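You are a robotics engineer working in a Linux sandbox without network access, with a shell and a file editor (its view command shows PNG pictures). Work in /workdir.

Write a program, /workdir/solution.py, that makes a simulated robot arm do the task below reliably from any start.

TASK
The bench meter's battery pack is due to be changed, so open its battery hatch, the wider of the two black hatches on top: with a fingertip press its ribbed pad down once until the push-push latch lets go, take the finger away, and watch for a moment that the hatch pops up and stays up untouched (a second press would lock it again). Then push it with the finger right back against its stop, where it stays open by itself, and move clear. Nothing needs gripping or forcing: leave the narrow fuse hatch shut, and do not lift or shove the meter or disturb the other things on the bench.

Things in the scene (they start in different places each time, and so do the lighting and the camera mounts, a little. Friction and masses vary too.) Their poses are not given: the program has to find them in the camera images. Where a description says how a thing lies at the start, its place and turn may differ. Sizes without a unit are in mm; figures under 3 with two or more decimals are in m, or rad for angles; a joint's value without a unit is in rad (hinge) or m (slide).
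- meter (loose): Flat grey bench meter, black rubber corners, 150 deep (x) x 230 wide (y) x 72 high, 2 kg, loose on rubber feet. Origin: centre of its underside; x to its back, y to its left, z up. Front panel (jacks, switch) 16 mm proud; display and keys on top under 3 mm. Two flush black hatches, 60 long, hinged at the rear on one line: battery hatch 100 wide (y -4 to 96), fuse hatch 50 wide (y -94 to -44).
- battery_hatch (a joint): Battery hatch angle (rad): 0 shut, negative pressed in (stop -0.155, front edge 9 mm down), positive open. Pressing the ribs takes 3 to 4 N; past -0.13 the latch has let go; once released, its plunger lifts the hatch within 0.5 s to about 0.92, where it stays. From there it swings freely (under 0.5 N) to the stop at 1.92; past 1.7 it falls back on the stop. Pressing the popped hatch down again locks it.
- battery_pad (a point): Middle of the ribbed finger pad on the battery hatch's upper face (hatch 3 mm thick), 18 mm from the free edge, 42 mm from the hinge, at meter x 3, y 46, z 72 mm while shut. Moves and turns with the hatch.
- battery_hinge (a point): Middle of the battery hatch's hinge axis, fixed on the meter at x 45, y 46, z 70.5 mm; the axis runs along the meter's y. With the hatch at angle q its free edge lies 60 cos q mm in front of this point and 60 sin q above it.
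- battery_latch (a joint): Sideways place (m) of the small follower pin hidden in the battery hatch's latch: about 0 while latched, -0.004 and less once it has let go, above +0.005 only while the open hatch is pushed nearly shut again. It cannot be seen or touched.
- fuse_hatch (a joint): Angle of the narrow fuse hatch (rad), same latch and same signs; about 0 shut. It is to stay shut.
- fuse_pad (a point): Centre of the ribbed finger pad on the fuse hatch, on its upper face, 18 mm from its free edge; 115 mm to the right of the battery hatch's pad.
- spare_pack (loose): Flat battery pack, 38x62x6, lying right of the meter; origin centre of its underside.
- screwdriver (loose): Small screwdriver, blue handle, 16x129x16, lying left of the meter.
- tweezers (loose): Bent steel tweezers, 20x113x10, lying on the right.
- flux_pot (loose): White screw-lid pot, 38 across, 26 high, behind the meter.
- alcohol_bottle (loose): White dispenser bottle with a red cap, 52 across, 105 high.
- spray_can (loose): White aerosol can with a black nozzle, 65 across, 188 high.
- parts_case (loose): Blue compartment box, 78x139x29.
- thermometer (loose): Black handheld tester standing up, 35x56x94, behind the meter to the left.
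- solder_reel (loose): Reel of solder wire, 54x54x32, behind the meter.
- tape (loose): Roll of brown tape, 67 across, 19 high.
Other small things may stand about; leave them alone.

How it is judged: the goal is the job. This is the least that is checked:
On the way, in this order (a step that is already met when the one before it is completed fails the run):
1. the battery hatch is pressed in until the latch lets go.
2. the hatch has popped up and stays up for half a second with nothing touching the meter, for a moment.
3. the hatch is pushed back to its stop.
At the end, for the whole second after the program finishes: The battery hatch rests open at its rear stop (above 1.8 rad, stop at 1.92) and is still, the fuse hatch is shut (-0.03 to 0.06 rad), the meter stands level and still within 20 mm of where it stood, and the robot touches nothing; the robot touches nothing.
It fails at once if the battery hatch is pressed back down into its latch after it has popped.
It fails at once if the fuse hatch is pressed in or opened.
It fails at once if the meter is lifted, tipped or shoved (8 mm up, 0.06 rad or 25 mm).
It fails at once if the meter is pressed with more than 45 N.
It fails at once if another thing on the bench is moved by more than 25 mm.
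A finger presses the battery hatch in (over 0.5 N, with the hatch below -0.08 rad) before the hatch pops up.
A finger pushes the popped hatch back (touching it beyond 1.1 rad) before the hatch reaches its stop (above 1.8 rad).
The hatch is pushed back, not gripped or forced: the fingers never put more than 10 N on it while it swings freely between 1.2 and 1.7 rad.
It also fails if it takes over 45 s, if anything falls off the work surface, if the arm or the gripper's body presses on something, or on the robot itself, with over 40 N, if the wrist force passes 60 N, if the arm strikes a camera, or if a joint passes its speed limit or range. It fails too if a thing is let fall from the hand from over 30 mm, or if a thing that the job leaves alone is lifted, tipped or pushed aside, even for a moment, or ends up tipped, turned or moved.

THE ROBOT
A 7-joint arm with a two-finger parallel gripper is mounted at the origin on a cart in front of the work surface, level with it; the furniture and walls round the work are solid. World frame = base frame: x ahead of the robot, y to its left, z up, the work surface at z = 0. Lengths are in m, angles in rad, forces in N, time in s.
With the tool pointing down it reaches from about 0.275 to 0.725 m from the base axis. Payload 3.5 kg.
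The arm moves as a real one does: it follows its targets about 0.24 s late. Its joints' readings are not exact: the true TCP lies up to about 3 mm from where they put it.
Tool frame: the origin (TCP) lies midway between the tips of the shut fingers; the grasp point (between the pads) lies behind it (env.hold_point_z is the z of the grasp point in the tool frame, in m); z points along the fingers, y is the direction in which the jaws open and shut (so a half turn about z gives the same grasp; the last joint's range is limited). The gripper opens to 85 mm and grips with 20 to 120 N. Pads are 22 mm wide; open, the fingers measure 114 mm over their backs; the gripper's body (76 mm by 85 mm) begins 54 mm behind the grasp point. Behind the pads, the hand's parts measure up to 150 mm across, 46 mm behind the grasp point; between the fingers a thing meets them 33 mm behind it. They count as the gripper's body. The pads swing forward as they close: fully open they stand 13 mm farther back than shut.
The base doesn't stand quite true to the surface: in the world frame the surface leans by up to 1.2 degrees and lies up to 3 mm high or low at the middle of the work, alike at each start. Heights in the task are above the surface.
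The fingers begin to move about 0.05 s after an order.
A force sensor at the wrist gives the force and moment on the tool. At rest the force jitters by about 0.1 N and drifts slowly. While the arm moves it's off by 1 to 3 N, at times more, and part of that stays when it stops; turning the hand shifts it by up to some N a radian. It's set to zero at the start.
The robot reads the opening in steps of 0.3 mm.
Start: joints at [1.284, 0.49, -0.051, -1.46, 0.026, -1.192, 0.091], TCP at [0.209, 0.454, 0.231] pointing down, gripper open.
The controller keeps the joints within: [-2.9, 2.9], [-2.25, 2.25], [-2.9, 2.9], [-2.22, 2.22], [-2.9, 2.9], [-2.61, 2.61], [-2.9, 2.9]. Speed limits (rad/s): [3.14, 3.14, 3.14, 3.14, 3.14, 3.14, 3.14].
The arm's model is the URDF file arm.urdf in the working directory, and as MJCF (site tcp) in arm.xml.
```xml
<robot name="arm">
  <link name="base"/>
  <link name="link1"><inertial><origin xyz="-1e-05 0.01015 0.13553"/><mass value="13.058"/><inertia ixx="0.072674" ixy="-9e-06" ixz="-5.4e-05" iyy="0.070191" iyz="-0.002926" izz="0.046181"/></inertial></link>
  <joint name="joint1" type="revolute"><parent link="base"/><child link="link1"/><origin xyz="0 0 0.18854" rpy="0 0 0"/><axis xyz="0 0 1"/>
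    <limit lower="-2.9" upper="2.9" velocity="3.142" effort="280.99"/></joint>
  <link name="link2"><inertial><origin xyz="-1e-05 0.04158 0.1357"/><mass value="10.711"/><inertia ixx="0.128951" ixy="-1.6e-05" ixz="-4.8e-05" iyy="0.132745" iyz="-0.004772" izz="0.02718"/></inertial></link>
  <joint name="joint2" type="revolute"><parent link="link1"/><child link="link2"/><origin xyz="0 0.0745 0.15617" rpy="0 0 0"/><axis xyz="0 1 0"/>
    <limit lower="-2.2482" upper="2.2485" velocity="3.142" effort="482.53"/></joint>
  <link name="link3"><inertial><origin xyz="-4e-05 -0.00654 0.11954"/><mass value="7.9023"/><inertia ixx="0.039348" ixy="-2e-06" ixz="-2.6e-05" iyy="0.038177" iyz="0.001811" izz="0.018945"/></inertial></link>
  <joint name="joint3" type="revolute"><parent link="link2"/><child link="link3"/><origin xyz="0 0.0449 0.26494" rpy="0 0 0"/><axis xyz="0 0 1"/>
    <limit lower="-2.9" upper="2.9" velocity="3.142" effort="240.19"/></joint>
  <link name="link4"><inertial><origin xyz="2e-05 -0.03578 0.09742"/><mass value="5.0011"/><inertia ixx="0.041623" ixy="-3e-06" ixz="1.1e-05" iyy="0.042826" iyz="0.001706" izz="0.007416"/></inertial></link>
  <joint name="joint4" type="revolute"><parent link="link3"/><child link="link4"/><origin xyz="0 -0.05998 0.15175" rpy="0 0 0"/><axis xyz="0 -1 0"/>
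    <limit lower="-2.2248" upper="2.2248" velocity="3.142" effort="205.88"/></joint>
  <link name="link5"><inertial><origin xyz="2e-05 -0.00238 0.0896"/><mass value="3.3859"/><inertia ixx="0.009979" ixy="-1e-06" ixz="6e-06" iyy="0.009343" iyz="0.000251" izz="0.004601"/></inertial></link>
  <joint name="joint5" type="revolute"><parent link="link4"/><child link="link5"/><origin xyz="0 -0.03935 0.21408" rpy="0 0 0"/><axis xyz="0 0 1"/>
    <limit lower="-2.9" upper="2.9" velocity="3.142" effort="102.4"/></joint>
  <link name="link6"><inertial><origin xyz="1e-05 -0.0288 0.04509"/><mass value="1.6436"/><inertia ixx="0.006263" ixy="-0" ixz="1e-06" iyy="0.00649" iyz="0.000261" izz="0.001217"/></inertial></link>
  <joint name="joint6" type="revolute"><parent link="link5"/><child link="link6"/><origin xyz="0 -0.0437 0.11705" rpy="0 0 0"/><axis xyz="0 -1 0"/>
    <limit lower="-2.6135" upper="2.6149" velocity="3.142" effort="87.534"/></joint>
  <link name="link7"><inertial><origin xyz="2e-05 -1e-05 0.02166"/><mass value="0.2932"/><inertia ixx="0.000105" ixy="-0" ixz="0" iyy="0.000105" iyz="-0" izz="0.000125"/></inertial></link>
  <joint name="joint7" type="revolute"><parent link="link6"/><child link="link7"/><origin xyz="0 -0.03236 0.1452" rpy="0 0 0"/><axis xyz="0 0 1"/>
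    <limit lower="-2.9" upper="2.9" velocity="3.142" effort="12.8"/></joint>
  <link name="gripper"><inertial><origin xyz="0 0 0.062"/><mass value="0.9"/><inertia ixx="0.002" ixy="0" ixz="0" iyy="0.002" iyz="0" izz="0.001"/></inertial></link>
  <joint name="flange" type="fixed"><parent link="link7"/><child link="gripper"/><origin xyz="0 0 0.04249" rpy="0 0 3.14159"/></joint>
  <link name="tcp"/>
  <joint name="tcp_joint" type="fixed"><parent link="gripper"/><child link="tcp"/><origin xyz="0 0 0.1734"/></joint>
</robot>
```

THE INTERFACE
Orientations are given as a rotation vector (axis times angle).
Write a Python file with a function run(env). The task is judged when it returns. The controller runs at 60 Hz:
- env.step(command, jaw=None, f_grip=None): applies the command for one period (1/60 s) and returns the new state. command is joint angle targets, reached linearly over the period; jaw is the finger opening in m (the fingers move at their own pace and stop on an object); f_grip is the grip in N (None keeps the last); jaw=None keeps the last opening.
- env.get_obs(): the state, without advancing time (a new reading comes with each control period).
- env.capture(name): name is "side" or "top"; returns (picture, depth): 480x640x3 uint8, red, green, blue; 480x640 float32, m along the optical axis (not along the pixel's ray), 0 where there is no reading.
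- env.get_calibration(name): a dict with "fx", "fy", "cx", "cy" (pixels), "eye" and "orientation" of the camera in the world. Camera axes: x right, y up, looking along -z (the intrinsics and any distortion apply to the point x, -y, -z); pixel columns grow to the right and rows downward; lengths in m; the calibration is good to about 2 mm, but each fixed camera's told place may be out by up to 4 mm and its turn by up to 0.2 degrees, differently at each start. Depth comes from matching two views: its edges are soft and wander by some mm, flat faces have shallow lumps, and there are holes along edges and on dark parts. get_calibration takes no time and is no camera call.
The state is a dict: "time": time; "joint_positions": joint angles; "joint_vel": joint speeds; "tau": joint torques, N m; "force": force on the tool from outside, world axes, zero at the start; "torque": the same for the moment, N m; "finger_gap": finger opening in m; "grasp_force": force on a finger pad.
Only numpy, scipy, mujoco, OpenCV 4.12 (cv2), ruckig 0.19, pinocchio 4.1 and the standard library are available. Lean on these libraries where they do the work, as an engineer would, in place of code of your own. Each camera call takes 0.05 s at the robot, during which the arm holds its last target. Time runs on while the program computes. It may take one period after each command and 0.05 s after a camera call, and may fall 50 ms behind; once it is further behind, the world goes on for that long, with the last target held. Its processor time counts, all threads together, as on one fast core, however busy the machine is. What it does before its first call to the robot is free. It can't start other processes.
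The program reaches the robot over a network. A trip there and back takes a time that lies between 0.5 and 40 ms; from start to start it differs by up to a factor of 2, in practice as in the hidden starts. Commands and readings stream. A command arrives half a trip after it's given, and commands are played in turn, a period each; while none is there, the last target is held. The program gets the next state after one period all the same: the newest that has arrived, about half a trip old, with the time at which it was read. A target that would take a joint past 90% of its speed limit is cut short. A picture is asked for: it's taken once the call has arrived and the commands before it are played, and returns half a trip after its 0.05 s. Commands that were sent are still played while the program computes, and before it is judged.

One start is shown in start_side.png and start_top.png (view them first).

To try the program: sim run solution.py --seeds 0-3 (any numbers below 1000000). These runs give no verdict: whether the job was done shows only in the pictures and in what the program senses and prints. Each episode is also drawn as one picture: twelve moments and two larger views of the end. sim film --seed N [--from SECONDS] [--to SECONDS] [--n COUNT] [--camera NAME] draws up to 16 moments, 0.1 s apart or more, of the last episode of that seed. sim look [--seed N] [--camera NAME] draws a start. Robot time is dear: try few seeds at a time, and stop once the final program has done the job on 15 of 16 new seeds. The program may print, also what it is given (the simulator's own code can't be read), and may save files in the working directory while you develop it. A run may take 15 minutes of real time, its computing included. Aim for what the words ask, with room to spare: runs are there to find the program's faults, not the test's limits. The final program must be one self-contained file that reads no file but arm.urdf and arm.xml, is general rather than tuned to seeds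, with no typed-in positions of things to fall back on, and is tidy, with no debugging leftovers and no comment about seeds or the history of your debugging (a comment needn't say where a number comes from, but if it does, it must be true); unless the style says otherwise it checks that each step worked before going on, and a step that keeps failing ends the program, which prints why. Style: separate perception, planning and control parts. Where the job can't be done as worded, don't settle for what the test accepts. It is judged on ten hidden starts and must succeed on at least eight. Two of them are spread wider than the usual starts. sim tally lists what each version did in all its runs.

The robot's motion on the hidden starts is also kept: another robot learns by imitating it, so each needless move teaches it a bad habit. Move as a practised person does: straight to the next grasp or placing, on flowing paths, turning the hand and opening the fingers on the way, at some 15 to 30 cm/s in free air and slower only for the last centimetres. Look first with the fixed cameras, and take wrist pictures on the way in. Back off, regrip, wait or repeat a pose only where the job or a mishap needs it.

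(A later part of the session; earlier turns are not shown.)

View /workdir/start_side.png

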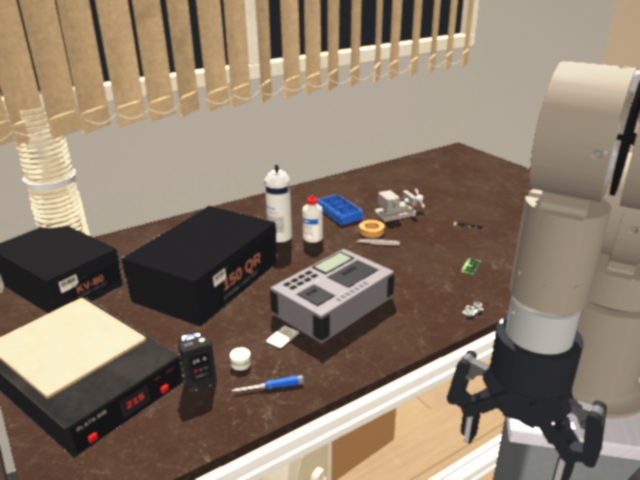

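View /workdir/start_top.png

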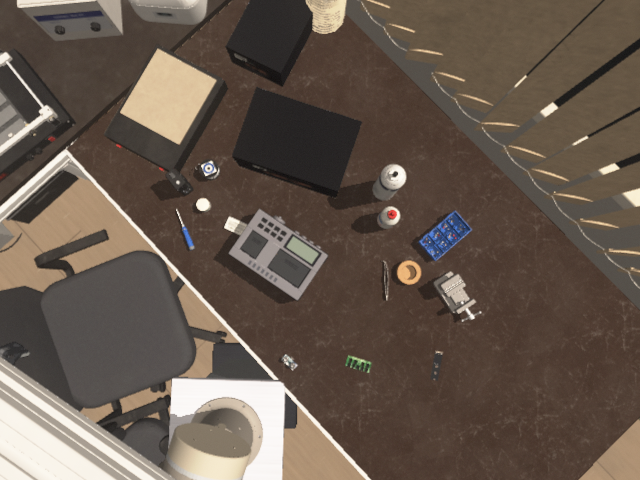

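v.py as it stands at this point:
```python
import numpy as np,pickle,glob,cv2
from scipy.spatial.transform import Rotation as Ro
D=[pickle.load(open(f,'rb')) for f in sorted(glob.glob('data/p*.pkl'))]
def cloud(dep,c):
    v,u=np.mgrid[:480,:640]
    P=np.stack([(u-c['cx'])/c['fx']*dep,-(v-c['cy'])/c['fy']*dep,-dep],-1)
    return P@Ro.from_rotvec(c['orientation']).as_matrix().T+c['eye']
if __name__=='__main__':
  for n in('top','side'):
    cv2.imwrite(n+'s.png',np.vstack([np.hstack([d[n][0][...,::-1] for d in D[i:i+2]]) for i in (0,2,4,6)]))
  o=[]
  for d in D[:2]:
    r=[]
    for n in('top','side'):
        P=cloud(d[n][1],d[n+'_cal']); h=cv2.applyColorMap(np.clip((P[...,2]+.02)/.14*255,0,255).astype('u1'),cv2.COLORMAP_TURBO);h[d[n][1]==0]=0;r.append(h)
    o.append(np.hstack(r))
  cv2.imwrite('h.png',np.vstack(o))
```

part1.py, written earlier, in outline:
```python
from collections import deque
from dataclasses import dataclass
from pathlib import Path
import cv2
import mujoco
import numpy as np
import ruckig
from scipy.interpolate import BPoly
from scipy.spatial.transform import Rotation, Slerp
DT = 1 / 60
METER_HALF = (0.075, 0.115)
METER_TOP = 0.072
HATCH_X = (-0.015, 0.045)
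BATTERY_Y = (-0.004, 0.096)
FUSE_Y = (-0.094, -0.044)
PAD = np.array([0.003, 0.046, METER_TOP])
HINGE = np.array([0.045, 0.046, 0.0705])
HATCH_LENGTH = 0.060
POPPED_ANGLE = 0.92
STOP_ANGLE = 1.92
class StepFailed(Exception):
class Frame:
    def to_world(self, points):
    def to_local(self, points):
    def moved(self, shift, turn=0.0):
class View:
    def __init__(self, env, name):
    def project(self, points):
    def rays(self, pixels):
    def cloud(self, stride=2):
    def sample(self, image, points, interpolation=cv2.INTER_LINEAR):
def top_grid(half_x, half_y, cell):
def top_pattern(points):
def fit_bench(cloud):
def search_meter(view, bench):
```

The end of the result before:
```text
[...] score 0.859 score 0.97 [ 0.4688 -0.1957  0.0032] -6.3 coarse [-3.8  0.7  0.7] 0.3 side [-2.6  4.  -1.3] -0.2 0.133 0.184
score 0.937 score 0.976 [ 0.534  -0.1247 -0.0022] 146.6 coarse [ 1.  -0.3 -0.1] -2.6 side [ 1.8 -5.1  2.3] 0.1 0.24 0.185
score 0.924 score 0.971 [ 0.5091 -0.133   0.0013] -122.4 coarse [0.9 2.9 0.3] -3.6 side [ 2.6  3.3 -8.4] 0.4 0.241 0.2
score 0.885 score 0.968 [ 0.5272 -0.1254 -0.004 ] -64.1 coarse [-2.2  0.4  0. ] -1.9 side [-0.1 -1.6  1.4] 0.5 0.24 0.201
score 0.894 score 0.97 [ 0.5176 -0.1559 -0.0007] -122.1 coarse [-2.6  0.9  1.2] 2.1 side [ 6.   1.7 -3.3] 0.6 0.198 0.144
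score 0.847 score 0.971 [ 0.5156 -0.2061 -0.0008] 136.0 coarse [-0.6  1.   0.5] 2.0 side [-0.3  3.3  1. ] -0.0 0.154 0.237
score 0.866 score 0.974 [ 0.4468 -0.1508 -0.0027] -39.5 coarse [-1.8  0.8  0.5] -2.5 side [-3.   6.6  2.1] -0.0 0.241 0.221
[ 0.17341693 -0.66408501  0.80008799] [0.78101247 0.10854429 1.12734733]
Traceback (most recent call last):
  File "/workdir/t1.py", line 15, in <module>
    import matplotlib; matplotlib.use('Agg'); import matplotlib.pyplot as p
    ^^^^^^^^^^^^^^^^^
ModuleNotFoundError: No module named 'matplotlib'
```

```bash
cd /workdir; cat > t2.py <<'E'
from v import *
d=D[0];P=cloud(d['top'][1],d['top_cal'])
for v in range(340,480,20): print([tuple(P[v,u].round(2).tolist()) for u in (5,50,100,150,210)])
import mujoco
m=mujoco.MjModel.from_xml_path('arm.xml');da=mujoco.MjData(m);da.qpos[:]=d['obs']['joint_positions'];mujoco.mj_kinematics(m,da);print(da.xpos,da.site_xmat.reshape(3,3),da.site_xpos)
E
python3 t2.py
```

```text
[(0.29, 0.66, -0.01), (0.27, 0.65, -0.24), (0.27, 0.49, -0.25), (0.27, 0.33, -0.25), (0.23, 0.23, -0.75)]
[(0.37, -0.04, 1.08), (0.21, 0.63, -0.2), (0.2, 0.49, -0.25), (0.2, 0.32, -0.25), (0.14, 0.24, -0.76)]
[(0.36, -0.06, 1.11), (0.15, 0.61, -0.17), (0.14, 0.48, -0.25), (0.14, 0.32, -0.25), (0.06, 0.23, -0.75)]
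[(0.35, -0.07, 1.13), (0.35, -0.08, 1.1), (0.07, 0.48, -0.25), (0.07, 0.33, -0.28), (0.13, 0.07, 0.0)]
[(0.34, -0.07, 1.12), (0.34, -0.09, 1.12), (0.41, -0.23, 1.38), (0.04, 0.27, -0.11), (0.08, 0.06, 0.01)]
[(0.33, -0.07, 1.12), (0.33, -0.1, 1.13), (0.33, -0.11, 1.1), (-0.05, 0.31, -0.26), (0.11, -0.0, 0.31)]
[(0.32, -0.07, 1.12), (0.32, -0.1, 1.13), (0.32, -0.12, 1.12), (0.31, -0.13, 1.09), (0.1, -0.02, 0.41)]
[[ 0.          0.          0.        ]
 [ 0.          0.          0.18854   ]
 [-0.07146347  0.02105286  0.34471   ]
 [-0.07930196  0.15333343  0.57848258]
 [-0.00238683  0.20242189  0.71376026]
 [ 0.1009423   0.37728936  0.63550983]
 [ 0.17829257  0.46530883  0.59215201]
 [ 0.20854678  0.45458768  0.44689379]
 [ 0.20847114  0.45460398  0.40440386]] [[ 4.17447236e-01  9.08699420e-01 -1.78034682e-03]
 [ 9.08701078e-01 -4.17447246e-01  3.83411412e-04]
 [-3.94795149e-04 -1.77785711e-03 -9.99998342e-01]] [[0.20816243 0.45467046 0.23100415]]
```

```bash
cd /workdir; sed -i "/print('score'/d" part1.py; cat > exp1.py <<'E'

import pickle,time
class Arm:
    def __init__(s,env):
        s.env=env; s.m=mujoco.MjModel.from_xml_path('arm.xml'); s.d=mujoco.MjData(s.m)
        s.st=env.get_obs(); s.q=s.st['joint_positions'].copy(); s.log=[]; s.tag=''
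        s.p,s.R=s.fk(s.q)
    def fk(s,q):
        s.d.qpos[:]=q; mujoco.mj_kinematics(s.m,s.d); return s.d.site_xpos[0].copy(),s.d.site_xmat[0].reshape(3,3).copy()
    def go(s,p,R):
        q=s.q.copy();J=np.zeros((6,7))
        for _ in range(3):
            a,b=s.fk(q);mujoco.mj_comPos(s.m,s.d);mujoco.mj_jacSite(s.m,s.d,J[:3],J[3:],0)
            e=np.r_[p-a,Rotation.from_matrix(R@b.T).as_rotvec()];k=[0,1,3,4,5,6]
            q[k]+=np.linalg.solve(J[:,k],e)
        s.q=q;s.p=p;s.R=R;s.st=s.env.step(q,jaw=0.0,f_grip=40)
        s.log.append((s.tag,s.st['time'],p.copy(),s.fk(s.st['joint_positions'])[0],s.st['force'].copy(),q.copy(),s.st['joint_positions'].copy(),s.st['torque'].copy()))
    def hold(s,T):
        for _ in range(round(T/DT)): s.go(s.p,s.R)
    def follow(s,ctrl,v,v1=0,R=None):
        c=BPoly(np.array([s.p,*ctrl])[:,None],[0,1]);u=np.linspace(0,1,300);P=c(u);L=np.r_[0,np.cumsum(np.linalg.norm(np.diff(P,axis=0),axis=1))]
        i=ruckig.InputParameter(1);i.target_position=[L[-1]];i.target_velocity=[v1];i.max_velocity=[v];i.max_acceleration=[.5];i.max_jerk=[3]
        i.current_position=[0];i.current_velocity=[0];i.current_acceleration=[0]
        t=ruckig.Trajectory(1);ruckig.Ruckig(1).calculate(i,t)
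        sl=Slerp([0,1],Rotation.from_matrix([s.R,s.R if R is None else R]))
        n=int(np.ceil(t.duration/DT))
        for k in range(1,n+1):
            l=t.at_time(t.duration*k/n)[0][0];f=min(1,l/L[-1]/.85)
            s.go(c(np.interp(l,L,u)),sl(f*f*(3-2*f)).as_matrix())
    def creep(s,dirn,v,dist,thr):
        F=[]
        for k in range(int(dist/v/DT)):
            s.go(s.p+dirn*v*DT,s.R);F.append(-s.st['force']@dirn)
            if k>30 and F[-1]-np.mean(F[20:30])>thr: return True
def run(env):
    top,side=View(env,'top'),View(env,'side')
    a=refine_meter(top,search_meter(top,fit_bench(top.cloud())));b=refine_meter(side,a)
    M=Frame(.6*a.origin+.4*b.origin,a.axes);A=Arm(env);pics={}
    def snap(n): pics[n]={c:env.capture(c) for c in('top','side')}
    pad=M.to_world(PAD);sw=np.arctan2(pad[1],pad[0])-np.arctan2(A.p[1],A.p[0])
    Rn=Rotation.from_rotvec([0,0,sw]).as_matrix()@A.R
    R=max([M.axes@np.array([[0,k,0],[k,0,0],[0,0,-1]]) for k in(1,-1)],key=lambda r:r[:,0]@Rn[:,0])
    W=lambda x,z:M.to_world([x/1e3,.046,z/1e3])
    A.tag='transit';A.follow([W(3,230),W(3,200),W(3,90)],.28,.012,R)
    A.tag='press';print(A.creep(-M.axes[:,2],.012,.034,7));A.hold(.4)
    z=M.to_local(A.fk(A.st['joint_positions'])[0])[2];print('z',z);M=M.moved([0,0,z-.0665])
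    A.tag='up';A.follow([W(3,95),W(-10,104),W(-34,98)],.12)
    A.tag='watch';A.hold(.4);snap('w1');A.hold(.5);snap('w2')
    A.tag='push';A.follow([W(-5,98),W(10,116),W(36,116)],.08,.012)
    A.tag='stop';print(A.creep(M.axes[:,0],.012,.028,2));A.hold(.4)
    A.tag='away';A.follow([W(25,120),W(20,150),W(20,210)],.2);A.hold(.4);snap('e')
    pickle.dump(dict(log=A.log,M=(M.origin,M.axes),a=(a.origin,a.axes),b=(b.origin,b.axes),pics=pics,cal={c:env.get_calibration(c) for c in('top','side')}),open('/workdir/data/e%d.pkl'%time.time_ns(),'wb'))
E
cat part1.py exp1.py > exp.py; sim run exp.py --seeds 0; ls pics
```

```text
seed 0: ran (14.67 s, 0.17 s of it while the program computed)
  peaks (forces smoothed over 0.04 s; joint_speed as a share of its limit): {'wrist_N': 28.14, 'joint_speed': 0.24}
  printed:
    True
    z 0.06937458844375671
    True
seed 0 drawn, picture: /workdir/pics/film_9_0.png
1 run
film_9_0.png
```

View /workdir/pics/film_9_0.png

```bash
cd /workdir; cat > l.py <<'E'
from part1 import *
import pickle,glob
d=pickle.load(open(sorted(glob.glob('data/e*'))[-1],'rb'));M=Frame(*d['M']);L=d['log']
np.set_printoptions(suppress=True,linewidth=200)
for i,l in enumerate(L):
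    if i%(2 if l[0] in('press','stop') else 8)==0: print(l[0],round(l[1],2),(M.to_local(l[2])*1e3).round(1),(M.to_local(l[3])*1e3).round(1),(l[4]@M.axes).round(2))
o=[]
for n,p in d['pics'].items(): o.append(np.hstack([cv2.resize(p[c][0][150:350,200:440,::-1],None,fx=2.5,fy=2.5) for c in p]))
cv2.imwrite('o.png',np.vstack(o))
E
python3 l.py
```

View /workdir/o.png

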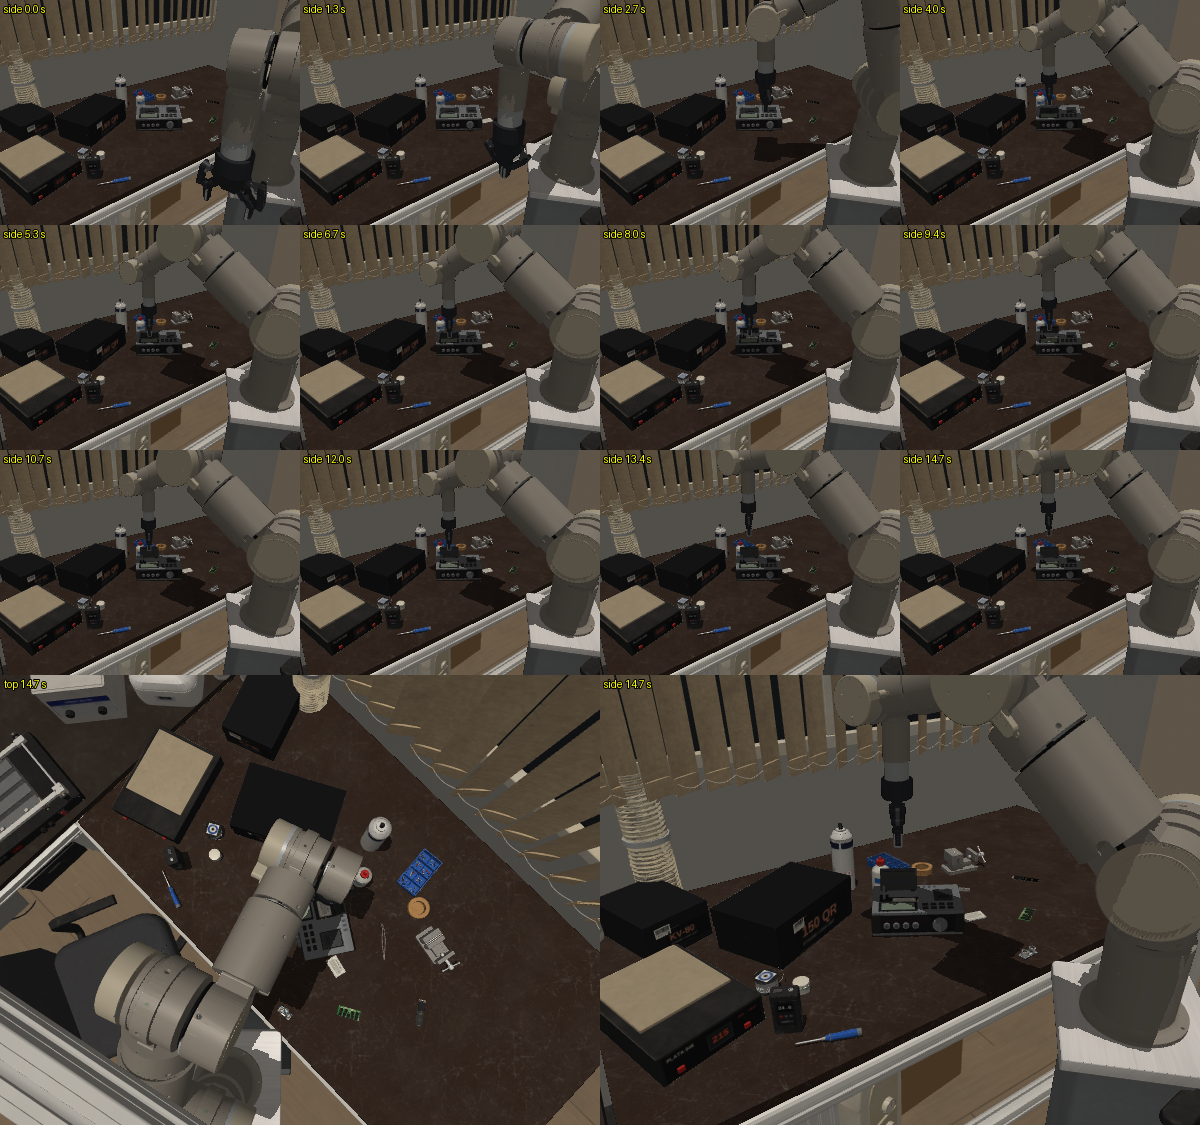

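```text
transit 0.29 [-778.5 -122.6  227.1] [-778.5 -122.6  227.1] [ 0.24  0.01 -0.03]
transit 0.42 [-776.8 -122.2  227.1] [-778.5 -122.6  227.1] [ 0.17 -0.12  0.08]
transit 0.56 [-768.2 -120.4  227.1] [-778.6 -122.5  227.5] [-0.28 -0.46 -0.35]
transit 0.69 [-750.9 -116.6  227.1] [-774.7 -121.4  227.7] [-1.17 -0.68 -0.13]
transit 0.82 [-724.9 -111.   227. ] [-762.7 -119.3  227.2] [-0.58 -0.83  0.05]
transit 0.96 [-691.1 -103.7  226.9] [-743.3 -114.8  227.3] [-0.29 -1.01 -0.46]
transit 1.09 [-654.7  -95.9  226.8] [-716.2 -108.4  227.7] [-0.62 -0.29 -0.05]
transit 1.23 [-618.3  -88.   226.6] [-683.4 -100.8  227.9] [-0.28  0.47 -0.22]
transit 1.36 [-581.9  -80.2  226.3] [-648.2  -92.9  228. ] [-2.03  0.67 -1.11]
transit 1.49 [-545.4  -72.3  225.9] [-612.1  -84.9  227.9] [-0.53  1.25  0.18]
transit 1.62 [-509.   -64.5  225.4] [-575.8  -77.   227.7] [-0.78  1.3   0.95]
transit 1.76 [-472.6  -56.6  224.8] [-539.5  -69.1  227.3] [-0.3   0.92 -1.03]
transit 1.89 [-436.2  -48.7  224.1] [-503.1  -61.3  226.8] [0.79 2.65 0.22]
transit 2.02 [-399.7  -40.9  223.2] [-466.6  -53.4  226.3] [ 0.87  2.66 -0.74]
transit 2.16 [-363.3  -33.   222.1] [-429.9  -45.7  226.1] [ 0.92  1.6  -0.15]
transit 2.29 [-326.9  -25.2  220.7] [-393.3  -39.2  224.8] [1.16 2.96 0.49]
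transit 2.42 [-290.5  -17.3  219. ] [-357.2  -30.8  223.7] [ 1.69  2.47 -0.86]
transit 2.56 [-254.1   -9.5  217. ] [-321.   -22.8  222.3] [2.09 2.44 0.57]
transit 2.69 [-217.8   -1.6  214.4] [-284.8  -15.   220.6] [ 2.33  2.16 -0.23]
transit 2.83 [-181.5    6.2  211.2] [-248.6   -7.3  218.4] [2.02 2.79 0.31]
transit 2.96 [-145.3   14.   207. ] [-212.4    0.5  215.6] [2.86 2.65 0.7 ]
transit 3.09 [-109.3   21.8  201.3] [-176.2    8.2  212.1] [1.58 3.64 0.52]
transit 3.23 [-73.7  29.5 193.2] [-140.1   16.   207.4] [4.65 2.75 0.65]
transit 3.36 [-39.5  36.8 180.4] [-104.2   23.8  201. ] [ 4.71  2.81 -0.28]
transit 3.49 [-11.3  42.9 158.3] [-68.9  31.4 191.4] [ 2.94  3.57 -0.37]
transit 3.62 [  0.7  45.5 129.8] [-36.4  38.3 175.6] [ 4.9   3.08 -0.73]
transit 3.76 [  2.8  46.  107.3] [-14.   41.7 151.5] [4.91 3.95 0.92]
transit 3.89 [ 3.  46.  93.5] [ -3.5  43.1 126.4] [ 4.18  3.68 -0.98]
transit 4.03 [ 3.  46.  88.1] [  0.9  45.8 108. ] [ 3.14  3.37 -0.17]
press 4.12 [ 3.  46.  86.7] [ 1.8 46.7 98.7] [ 4.75  3.33 -0.53]
press 4.16 [ 3.  46.  86.3] [ 1.8 46.6 96.3] [ 4.57  3.18 -0.59]
press 4.19 [ 3.  46.  85.9] [ 1.9 46.6 94.4] [ 4.15  3.41 -0.3 ]
press 4.22 [ 3.  46.  85.5] [ 2.  46.6 92.8] [ 4.21  3.5  -0.01]
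press 4.26 [ 3.  46.  85.1] [ 2.1 46.7 91.6] [4.3  3.56 0.16]
press 4.29 [ 3.  46.  84.7] [ 2.2 46.8 90.5] [ 3.66  3.24 -0.17]
press 4.33 [ 3.  46.  84.3] [ 2.4 46.9 89.7] [ 3.59  2.95 -0.25]
press 4.36 [ 3.  46.  83.9] [ 2.4 46.9 88.9] [ 3.79  3.05 -0.56]
press 4.39 [ 3.  46.  83.5] [ 2.5 46.9 88.2] [ 3.41  2.98 -0.27]
press 4.42 [ 3.  46.  83.1] [ 2.6 46.8 87.5] [ 3.53  2.98 -0.22]
press 4.46 [ 3.  46.  82.7] [ 2.8 46.7 86.9] [ 3.67  3.6  -0.2 ]
press 4.49 [ 3.  46.  82.3] [ 2.9 46.5 86.4] [3.56 3.4  0.04]
press 4.53 [ 3.  46.  81.9] [ 3.  46.4 85.8] [3.62 3.4  0.15]
press 4.56 [ 3.  46.  81.5] [ 3.  46.4 85.2] [ 3.46  3.53 -0.09]
press 4.59 [ 3.  46.  81.1] [ 3.  46.3 84.7] [ 3.78  3.39 -0.1 ]
press 4.62 [ 3.  46.  80.7] [ 3.  46.3 84.2] [3.9  3.23 0.13]
press 4.66 [ 3.  46.  80.3] [ 3.  46.3 83.7] [ 3.93  3.16 -0.  ]
press 4.69 [ 3.  46.  79.9] [ 3.  46.2 83.2] [3.86 2.95 0.21]
press 4.72 [ 3.  46.  79.5] [ 3.  46.2 82.7] [3.64 3.28 0.18]
press 4.76 [ 3.  46.  79.1] [ 3.  46.2 82.3] [3.91 3.16 0.03]
press 4.79 [ 3.  46.  78.7] [ 3.  46.1 81.8] [ 3.78  3.04 -0.08]
press 4.83 [ 3.  46.  78.3] [ 3.  46.1 81.4] [ 3.72  3.24 -0.17]
press 4.86 [ 3.  46.  77.9] [ 3.  46.1 81. ] [ 3.99  3.27 -0.07]
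press 4.89 [ 3.  46.  77.5] [ 3.  46.1 80.5] [3.74 3.29 0.06]
press 4.92 [ 3.  46.  77.1] [ 3.  46.1 80.1] [3.61 3.36 0.1 ]
press 4.96 [ 3.  46.  76.7] [ 3.  46.1 79.7] [ 3.61  3.2  -0.01]
press 4.99 [ 3.  46.  76.3] [ 3.  46.  79.3] [3.81 3.41 0.02]
press 5.03 [ 3.  46.  75.9] [ 3.  46.  78.9] [ 3.73  3.18 -0.11]
press 5.06 [ 3.  46.  75.5] [ 3.  46.  78.5] [ 3.96  3.26 -0.11]
press 5.09 [ 3.  46.  75.1] [ 3.  46.  78.1] [ 3.69  3.12 -0.13]
press 5.12 [ 3.  46.  74.7] [ 3.  46.  77.7] [ 3.74  2.73 -0.11]
press 5.16 [ 3.  46.  74.3] [ 3.1 46.  77.3] [ 3.95  2.65 -0.26]
press 5.19 [ 3.  46.  73.9] [ 3.  46.  76.9] [4.24 2.79 0.25]
press 5.22 [ 3.  46.  73.5] [ 3.1 46.  76.5] [4.13 3.28 0.31]
press 5.26 [ 3.  46.  73.1] [ 3.1 46.  76. ] [4.1  3.16 0.32]
press 5.29 [ 3.  46.  72.7] [ 3.1 46.  75.7] [3.99 3.29 0.14]
press 5.33 [ 3.  46.  72.3] [ 3.  46.  75.2] [ 3.69  3.27 -0.35]
press 5.36 [ 3.  46.  71.9] [ 3.1 46.  74.9] [3.58 3.23 0.21]
press 5.39 [ 3.  46.  71.5] [ 3.1 46.  74.5] [3.41 3.22 0.01]
press 5.42 [ 3.  46.  71.1] [ 3.1 45.9 74. ] [3.73 3.15 0.03]
press 5.46 [ 3.  46.  70.7] [ 3.1 45.9 73.6] [3.87 3.03 0.53]
press 5.49 [ 3.  46.  70.3] [ 3.1 45.9 73.3] [3.56 3.17 1.49]
press 5.53 [ 3.  46.  69.9] [ 3.1 46.  73. ] [3.37 2.98 2.46]
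press 5.56 [ 3.  46.  69.5] [ 3.1 46.  72.7] [2.75 2.97 3.24]
press 5.59 [ 3.  46.  69.1] [ 3.1 45.9 72.3] [2.27 2.48 3.66]
press 5.62 [ 3.  46.  68.7] [ 3.1 46.  72. ] [2.18 2.56 3.64]
press 5.66 [ 3.  46.  68.3] [ 3.1 46.  71.5] [2.28 2.83 3.77]
press 5.69 [ 3.  46.  67.9] [ 3.1 46.  71.1] [2.44 2.77 3.96]
press 5.72 [ 3.  46.  67.5] [ 3.1 46.  70.7] [2.78 3.13 4.  ]
press 5.76 [ 3.  46.  67.1] [ 3.1 45.9 70.2] [2.55 2.94 3.89]
press 5.79 [ 3.  46.  66.7] [ 3.2 45.9 69.8] [2.64 2.96 4.  ]
press 5.83 [ 3.  46.  66.3] [ 3.2 45.9 69.4] [2.53 3.   3.76]
press 5.86 [ 3.  46.  65.9] [ 3.2 46.  69. ] [2.55 3.16 3.57]
press 5.89 [ 3.  46.  65.5] [ 3.2 46.  68.6] [2.94 3.12 3.83]
press 5.92 [ 3.  46.  65.1] [ 3.3 45.9 68.2] [2.89 3.34 4.06]
press 5.96 [ 3.  46.  64.7] [ 3.3 46.  67.8] [2.95 3.3  3.88]
press 5.99 [ 3.  46.  64.3] [ 3.3 46.  67.4] [2.71 3.42 4.07]
press 6.03 [ 3.  46.  63.9] [ 3.4 46.  67.1] [1.79 2.86 9.28]
press 6.06 [ 3.  46.  63.9] [ 3.5 46.  67. ] [ 0.79  2.24 10.77]
press 6.09 [ 3.  46.  63.9] [ 3.5 46.  66.9] [ 0.18  1.67 13.28]
press 6.12 [ 3.  46.  63.9] [ 3.5 46.  66.8] [-0.68  1.12 17.13]
press 6.16 [ 3.  46.  63.9] [ 3.6 46.  66.7] [-1.67  0.72 18.81]
press 6.19 [ 3.  46.  63.9] [ 3.6 46.  66.7] [-2.2   0.57 20.6 ]
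press 6.22 [ 3.  46.  63.9] [ 3.7 46.  66.6] [-2.68  0.39 22.28]
press 6.26 [ 3.  46.  63.9] [ 3.7 46.  66.6] [-3.3   0.3  23.05]
press 6.29 [ 3.  46.  63.9] [ 3.7 46.  66.6] [-3.71  0.25 24.08]
press 6.33 [ 3.  46.  63.9] [ 3.7 46.  66.5] [-4.02  0.15 24.93]
press 6.36 [ 3.  46.  63.9] [ 3.7 46.  66.5] [-4.18  0.06 25.17]
press 6.39 [ 3.  46.  63.9] [ 3.7 46.1 66.5] [-4.25 -0.03 25.69]
press 6.42 [ 3.  46.  63.9] [ 3.7 46.1 66.5] [-4.51 -0.13 25.94]
up 6.56 [ 3.  46.  65.1] [ 3.8 46.  66.5] [-4.63 -0.26 26.58]
up 6.69 [ 2.6 46.  72.7] [ 3.8 46.1 66.5] [-4.73 -0.23 26.63]
up 6.83 [-0.7 46.  86.6] [ 3.3 45.8 67.2] [3.48 5.99 7.17]
up 6.96 [-11.3  46.   97.8] [ 1.3 43.7 74. ] [5.39 2.8  0.83]
up 7.09 [-25.4  46.   99.5] [-3.4 46.3 88.3] [4.75 2.94 1.64]
up 7.22 [-32.9  46.   98.3] [-15.4  46.2  96.3] [4.28 3.41 0.52]
up 7.36 [-34.  46.  98.] [-26.5  46.   97.7] [3.45 3.46 0.35]
watch 7.49 [-34.  46.  98.] [-31.3  45.8  97.8] [3.48 3.45 0.29]
watch 7.62 [-34.  46.  98.] [-32.8  45.7  97.8] [ 3.59  3.5  -0.33]
watch 7.76 [-34.  46.  98.] [-33.2  45.6  97.9] [ 3.55  3.63 -0.1 ]
watch 8.01 [-34.  46.  98.] [-33.6  45.7  98. ] [ 3.8   3.46 -0.03]
watch 8.14 [-34.  46.  98.] [-33.9  46.   97.9] [3.63 3.62 0.07]
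watch 8.28 [-34.  46.  98.] [-34.  46.  98.] [ 3.65  3.68 -0.01]
push 8.53 [-34.  46.  98.] [-34.  46.  98.] [3.67 3.5  0.09]
push 8.66 [-31.8  46.   98. ] [-34.  46.  98.] [ 3.72  3.54 -0.  ]
push 8.79 [-23.4  46.   98.8] [-34.  46.  98.] [ 3.46  3.5  -0.14]
push 8.93 [-13.1  46.  101.2] [-29.5  46.8  99.5] [3.49 2.92 0.66]
push 9.06 [ -3.2  46.  104.8] [-20.8  46.5 100.2] [3.76 2.44 0.06]
push 9.19 [  6.5  46.  108.8] [-11.   46.  102.2] [ 4.53  3.28 -0.05]
push 9.32 [ 16.3  46.  112.6] [ -1.8  46.  105.7] [-0.93  2.91  2.5 ]
push 9.46 [ 26.4  46.  115.2] [  8.4  46.2 109.5] [3.71 3.19 0.9 ]
push 9.59 [ 33.9  46.  116. ] [ 18.3  46.2 112.7] [3.79 3.92 0.88]
stop 9.72 [ 36.2  46.  116. ] [ 27.4  46.1 114.5] [ 3.95  3.22 -0.48]
stop 9.76 [ 36.6  46.  116. ] [ 29.1  46.  114.7] [4.01 3.56 0.09]
stop 9.79 [ 37.  46. 116.] [ 30.5  45.9 114.8] [3.66 3.02 0.05]
stop 9.82 [ 37.4  46.  116. ] [ 31.7  45.9 115. ] [3.84 3.65 0.08]
stop 9.86 [ 37.8  46.  116. ] [ 32.7  45.9 115.1] [3.75 3.01 0.13]
stop 9.89 [ 38.2  46.  116. ] [ 33.5  45.9 115.2] [3.74 2.74 0.08]
stop 9.93 [ 38.6  46.  116. ] [ 34.2  45.9 115.4] [3.62 3.26 0.12]
stop 9.96 [ 39.  46. 116.] [ 34.9  46.  115.5] [ 3.81  2.88 -0.02]
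stop 9.99 [ 39.4  46.  116. ] [ 35.4  46.  115.6] [ 3.39  2.87 -0.14]
stop 10.03 [ 39.8  46.  116. ] [ 36.   46.  115.7] [ 3.24  3.   -0.52]
stop 10.06 [ 40.2  46.  116. ] [ 36.5  46.1 115.8] [3.14 3.38 0.08]
stop 10.09 [ 40.6  46.  116. ] [ 37.   46.1 115.9] [3.42 3.41 0.17]
stop 10.12 [ 41.  46. 116.] [ 37.5  46.1 115.9] [ 3.18  3.57 -0.09]
stop 10.16 [ 41.4  46.  116. ] [ 38.   46.1 115.9] [ 3.15  3.42 -0.08]
stop 10.19 [ 41.8  46.  116. ] [ 38.5  46.1 115.9] [3.23 3.4  0.16]
stop 10.22 [ 42.2  46.  116. ] [ 38.9  46.1 115.9] [3.41 3.   0.05]
stop 10.26 [ 42.6  46.  116. ] [ 39.4  46.1 116. ] [ 3.57  2.98 -0.19]
stop 10.29 [ 43.  46. 116.] [ 39.8  46.1 116. ] [3.92 3.3  0.08]
stop 10.32 [ 43.4  46.  116. ] [ 40.2  46.1 116. ] [3.76 3.44 0.15]
stop 10.36 [ 43.8  46.  116. ] [ 40.7  46.1 116. ] [4.   3.19 0.12]
stop 10.39 [ 44.2  46.  116. ] [ 41.1  46.1 116. ] [ 3.48  3.27 -0.15]
stop 10.43 [ 44.6  46.  116. ] [ 41.5  46.1 115.9] [3.55 3.44 0.14]
stop 10.46 [ 45.  46. 116.] [ 41.9  46.1 116. ] [ 3.42  3.41 -0.22]
stop 10.49 [ 45.4  46.  116. ] [ 42.4  46.1 116. ] [ 3.63  3.35 -0.08]
stop 10.53 [ 45.8  46.  116. ] [ 42.8  46.1 116. ] [3.55 3.18 0.09]
stop 10.56 [ 46.2  46.  116. ] [ 43.2  46.1 116. ] [3.51 3.3  0.1 ]
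stop 10.59 [ 46.6  46.  116. ] [ 43.6  46.1 115.9] [3.47 3.37 0.22]
stop 10.62 [ 47.  46. 116.] [ 44.   46.1 115.9] [3.77 3.44 0.21]
stop 10.66 [ 47.4  46.  116. ] [ 44.4  46.1 116. ] [4.06 3.59 0.28]
stop 10.69 [ 47.8  46.  116. ] [ 44.8  46.  116. ] [3.78 3.63 0.39]
stop 10.72 [ 48.2  46.  116. ] [ 45.2  46.1 116. ] [3.79 3.39 0.32]
stop 10.76 [ 48.6  46.  116. ] [ 45.6  46.  115.9] [3.74 2.92 0.48]
stop 10.79 [ 49.  46. 116.] [ 46.  46. 116.] [3.82 2.72 0.3 ]
stop 10.82 [ 49.4  46.  116. ] [ 46.4  46.  115.9] [3.91 3.07 0.21]
stop 10.86 [ 49.8  46.  116. ] [ 46.8  46.  115.9] [3.61 3.06 0.24]
stop 10.89 [ 50.2  46.  116. ] [ 47.2  46.1 116. ] [3.67 3.34 0.28]
stop 10.93 [ 50.6  46.  116. ] [ 47.7  46.  116. ] [ 3.74  3.24 -0.15]
stop 10.96 [ 51.  46. 116.] [ 48.1  46.  116. ] [ 3.55  3.57 -0.25]
stop 10.99 [ 51.4  46.  116. ] [ 48.4  46.  115.9] [ 3.53  3.32 -0.25]
stop 11.03 [ 51.8  46.  116. ] [ 48.8  46.  116. ] [3.79 3.35 0.03]
stop 11.06 [ 52.2  46.  116. ] [ 49.2  46.1 115.9] [ 3.64  3.47 -0.01]
stop 11.09 [ 52.6  46.  116. ] [ 49.6  46.  116. ] [ 3.89  3.18 -0.17]
stop 11.12 [ 53.  46. 116.] [ 50.1  46.1 116. ] [ 3.78  2.92 -0.12]
stop 11.16 [ 53.4  46.  116. ] [ 50.5  46.  116. ] [ 3.37  2.86 -0.33]
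stop 11.19 [ 53.8  46.  116. ] [ 50.8  46.  116. ] [ 3.41  2.89 -0.32]
stop 11.22 [ 54.2  46.  116. ] [ 51.3  46.  116. ] [ 3.55  3.14 -0.17]
stop 11.26 [ 54.6  46.  116. ] [ 51.6  46.1 116. ] [ 3.83  2.8  -0.03]
stop 11.29 [ 55.  46. 116.] [ 52.  46. 116.] [ 3.24  2.8  -0.29]
stop 11.32 [ 55.4  46.  116. ] [ 52.1  46.  115.9] [0.96 2.87 1.11]
stop 11.36 [ 55.4  46.  116. ] [ 52.2  46.  115.9] [-0.34  2.6   1.82]
stop 11.39 [ 55.4  46.  116. ] [ 52.2  46.1 115.9] [-1.55  2.33  2.28]
stop 11.43 [ 55.4  46.  116. ] [ 52.3  46.  115.8] [-3.06  2.3   3.2 ]
stop 11.46 [ 55.4  46.  116. ] [ 52.4  46.1 115.8] [-4.81  2.44  4.25]
stop 11.49 [ 55.4  46.  116. ] [ 52.6  46.  115.8] [-5.38  2.07  4.12]
stop 11.53 [ 55.4  46.  116. ] [ 52.7  46.  115.8] [-5.24  2.01  4.41]
stop 11.56 [ 55.4  46.  116. ] [ 52.9  46.  115.8] [-5.42  2.05  4.72]
stop 11.59 [ 55.4  46.  116. ] [ 53.1  46.  115.7] [-5.5   2.23  4.59]
stop 11.62 [ 55.4  46.  116. ] [ 53.2  46.  115.8] [-5.51  2.13  4.85]
stop 11.66 [ 55.4  46.  116. ] [ 53.2  46.  115.7] [-5.46  2.17  4.75]
stop 11.69 [ 55.4  46.  116. ] [ 53.3  46.  115.8] [-5.58  2.07  4.79]
stop 11.72 [ 55.4  46.  116. ] [ 53.3  46.1 115.8] [-5.55  2.22  4.73]
away 11.86 [ 54.3  46.  116.2] [ 53.4  46.  115.7] [-5.68  2.27  4.61]
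away 11.99 [ 47.  46. 118.] [ 53.4  46.  115.7] [-5.68  2.33  4.54]
away 12.12 [ 33.9  46.  127.3] [ 52.   46.  115.9] [3.34 4.84 0.58]
away 12.26 [ 24.4  46.  148.8] [ 43.5  44.4 119.7] [ 2.84  2.75 -0.94]
away 12.39 [ 21.   46.  173.9] [ 32.6  46.2 134.8] [ 2.64  2.59 -1.46]
away 12.53 [ 20.1  46.  194.3] [ 25.1  46.  156.2] [ 2.09  2.94 -0.13]
away 12.66 [ 20.   46.  206.2] [ 22.1  46.1 177.8] [4.2  3.25 0.47]
away 12.79 [ 20.   46.  209.9] [ 21.   46.3 195. ] [3.23 2.9  0.29]
away 12.93 [ 20.  46. 210.] [ 20.6  46.1 204. ] [4.26 3.32 0.14]
away 13.06 [ 20.  46. 210.] [ 20.1  45.7 207.3] [3.76 3.51 0.17]
away 13.19 [ 20.  46. 210.] [ 20.   45.6 208.7] [3.61 3.4  0.12]
```

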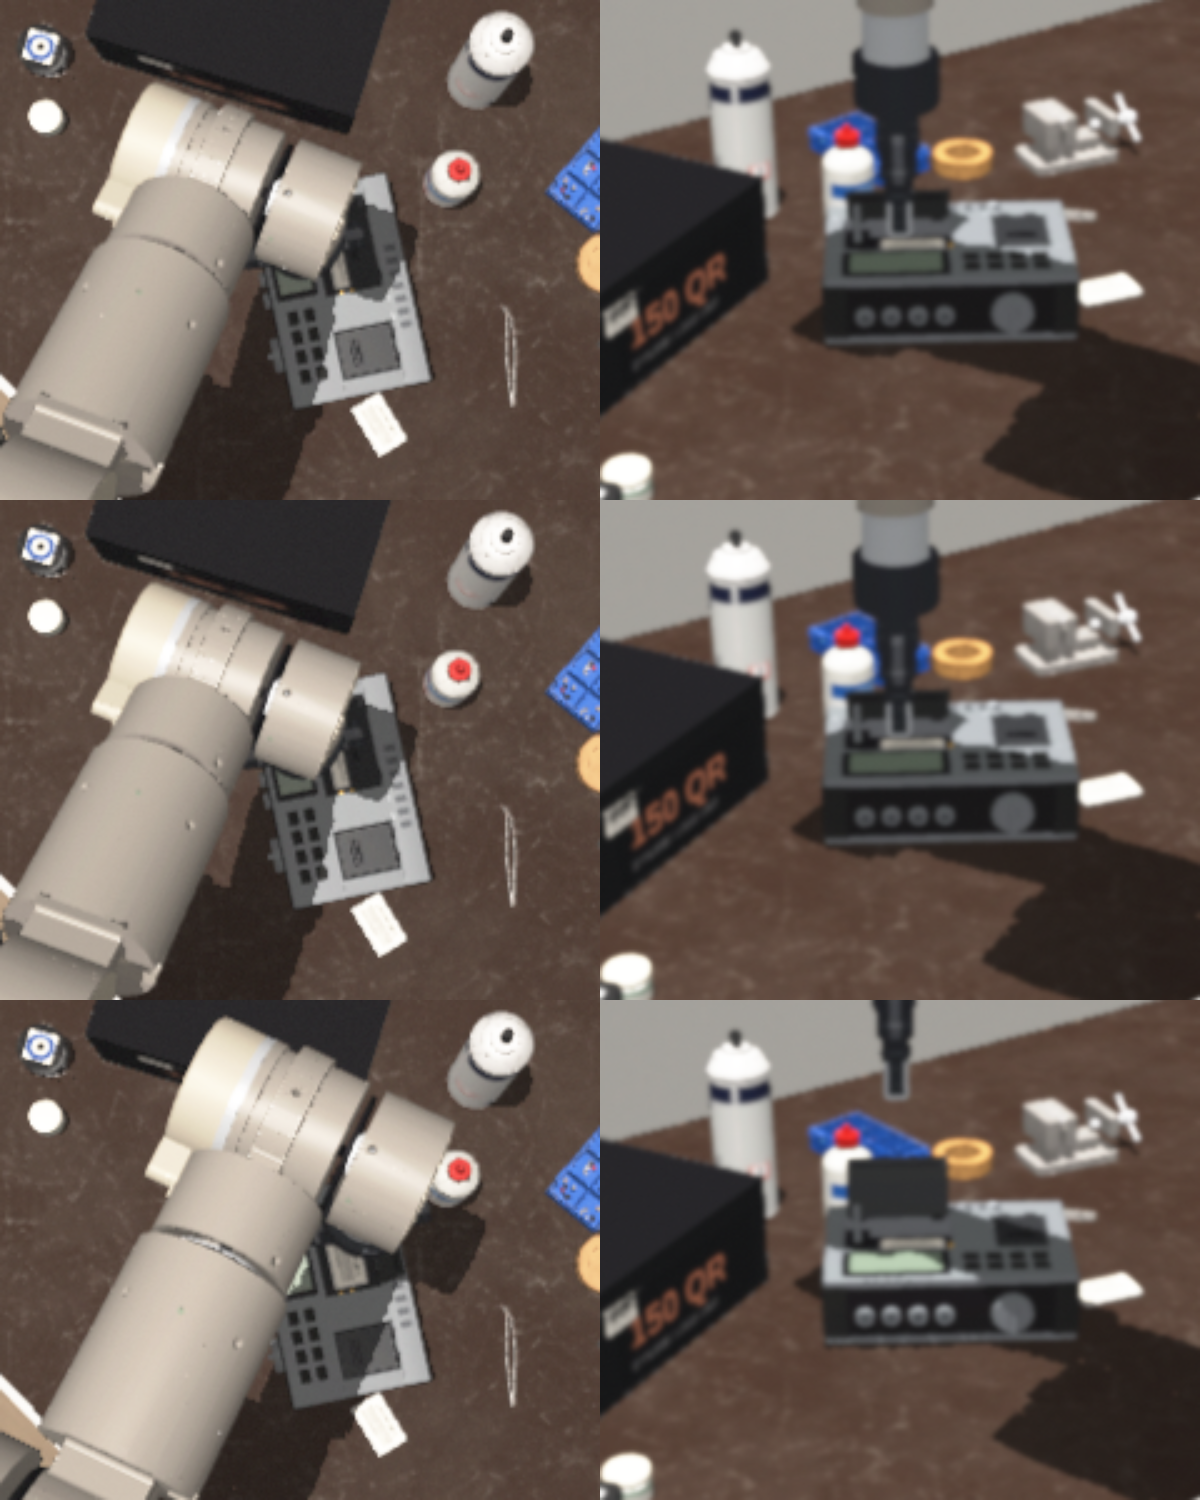

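```bash
cd /workdir; cat > l2.py <<'E'
from part1 import *
import pickle,glob
from scipy.signal import lfilter
d=pickle.load(open(sorted(glob.glob('data/e*'))[-1],'rb'));M=Frame(*d['M']);L=d['log']
np.set_printoptions(suppress=True,linewidth=200)
for l in L:
    if 9.22<l[1]<9.6 or 6.75<l[1]<7.2: print(l[0],round(l[1],2),(M.to_local(l[3])*1e3).round(1),(l[4]@M.axes).round(2))
c=np.array([l[5] for l in L[:290]]);m=np.array([l[6] for l in L[:290]]);c-=c[0];m-=m[0];r=[]
for k in range(12):
  for tau in np.arange(.02,.3,.005):
    a=np.exp(-DT/tau);y=lfilter([0]*k+[1-a],[1,-a],c,axis=0);r.append((np.std(y-m),k,tau))
print(sorted(r)[:3])
E
python3 l2.py; sim film --seed 0 --from 9.1 --to 10.6 --n 16 --camera side
```

```text
up 6.76 [ 3.7 46.  66.5] [-3.16  1.04 25.08]
up 6.78 [ 3.6 46.  66.6] [-1.76  2.05 22.32]
up 6.79 [ 3.5 45.9 66.7] [-0.14  3.23 18.14]
up 6.81 [ 3.4 45.9 66.9] [ 1.74  4.53 12.8 ]
up 6.83 [ 3.3 45.8 67.2] [3.48 5.99 7.17]
up 6.84 [ 3.2 45.8 67.4] [5.11 6.88 2.74]
up 6.86 [ 3.  45.5 67.8] [5.15 6.24 2.54]
up 6.88 [ 2.7 45.1 68.3] [4.92 5.82 2.04]
up 6.89 [ 2.4 44.7 69. ] [4.56 4.94 1.95]
up 6.91 [ 2.2 44.3 70. ] [4.1  4.2  1.47]
up 6.92 [ 1.9 44.1 71.2] [4.43 3.65 1.4 ]
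up 6.94 [ 1.6 43.9 72.6] [5.11 3.81 1.01]
up 6.96 [ 1.3 43.7 74. ] [5.39 2.8  0.83]
up 6.97 [ 0.8 43.7 75.6] [4.86 2.77 0.83]
up 6.99 [ 0.4 43.8 77.3] [5.09 2.53 0.41]
up 7.01 [-0.  44.1 79.1] [5.08 2.14 0.54]
up 7.03 [-0.5 44.6 81. ] [5.58 2.66 0.39]
up 7.04 [-1.1 45.  82.9] [5.37 2.94 1.01]
up 7.06 [-1.7 45.5 84.8] [5.   2.79 1.23]
up 7.08 [-2.5 45.9 86.6] [5.1  3.21 1.54]
up 7.09 [-3.4 46.3 88.3] [4.75 2.94 1.64]
up 7.11 [-4.4 46.5 89.9] [4.79 3.34 1.6 ]
up 7.12 [-5.7 46.7 91.2] [4.27 3.16 2.2 ]
up 7.14 [-7.1 46.8 92.4] [4.27 3.32 2.2 ]
up 7.16 [-8.6 46.9 93.5] [4.1  4.06 2.38]
up 7.17 [-10.2  46.8  94.4] [4.33 3.38 1.58]
up 7.19 [-11.9  46.7  95.2] [4.25 3.64 1.72]
push 9.22 [ -8.6  46.  103. ] [ 3.69  2.75 -0.53]
push 9.24 [ -7.4  46.  103.4] [ 3.47  3.3  -0.34]
push 9.26 [ -6.2  46.  103.9] [3.71 3.4  0.27]
push 9.28 [ -5.   46.  104.3] [3.61 3.35 0.4 ]
push 9.29 [ -3.8  46.  104.8] [3.1  3.7  0.65]
push 9.31 [ -2.8  46.  105.2] [0.78 2.95 3.7 ]
push 9.32 [ -1.8  46.  105.7] [-0.93  2.91  2.5 ]
push 9.34 [ -0.4  46.1 106.3] [3.29 3.98 0.95]
push 9.36 [  0.7  46.2 106.8] [2.18 3.2  1.31]
push 9.38 [  2.   46.3 107.3] [2.74 3.54 0.95]
push 9.39 [  3.2  46.3 107.7] [2.61 2.6  1.14]
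push 9.41 [  4.5  46.3 108.2] [3.19 2.72 1.5 ]
push 9.43 [  5.7  46.3 108.6] [2.82 3.23 1.31]
push 9.44 [  7.1  46.3 109. ] [2.63 3.19 1.21]
push 9.46 [  8.4  46.2 109.5] [3.71 3.19 0.9 ]
push 9.47 [  9.6  46.2 110. ] [3.89 3.42 0.79]
push 9.49 [ 10.9  46.2 110.4] [3.07 2.89 0.64]
push 9.51 [ 12.1  46.2 110.8] [3.19 3.01 0.19]
push 9.53 [ 13.4  46.1 111.2] [3.19 3.3  0.14]
push 9.54 [ 14.6  46.2 111.6] [ 3.46  3.4  -0.36]
push 9.56 [ 15.8  46.2 112. ] [3.52 3.38 0.15]
push 9.57 [ 17.   46.2 112.3] [3.43 3.42 0.25]
push 9.59 [ 18.3  46.2 112.7] [3.79 3.92 0.88]
[(np.float64(0.0017284577025046329), 8, np.float64(0.12500000000000003)), (np.float64(0.0017736565764075204), 7, np.float64(0.14)), (np.float64(0.0018643422185967826), 8, np.float64(0.12000000000000002))]
picture: /workdir/pics/part_0_0.png
```

View /workdir/pics/part_0_0.png

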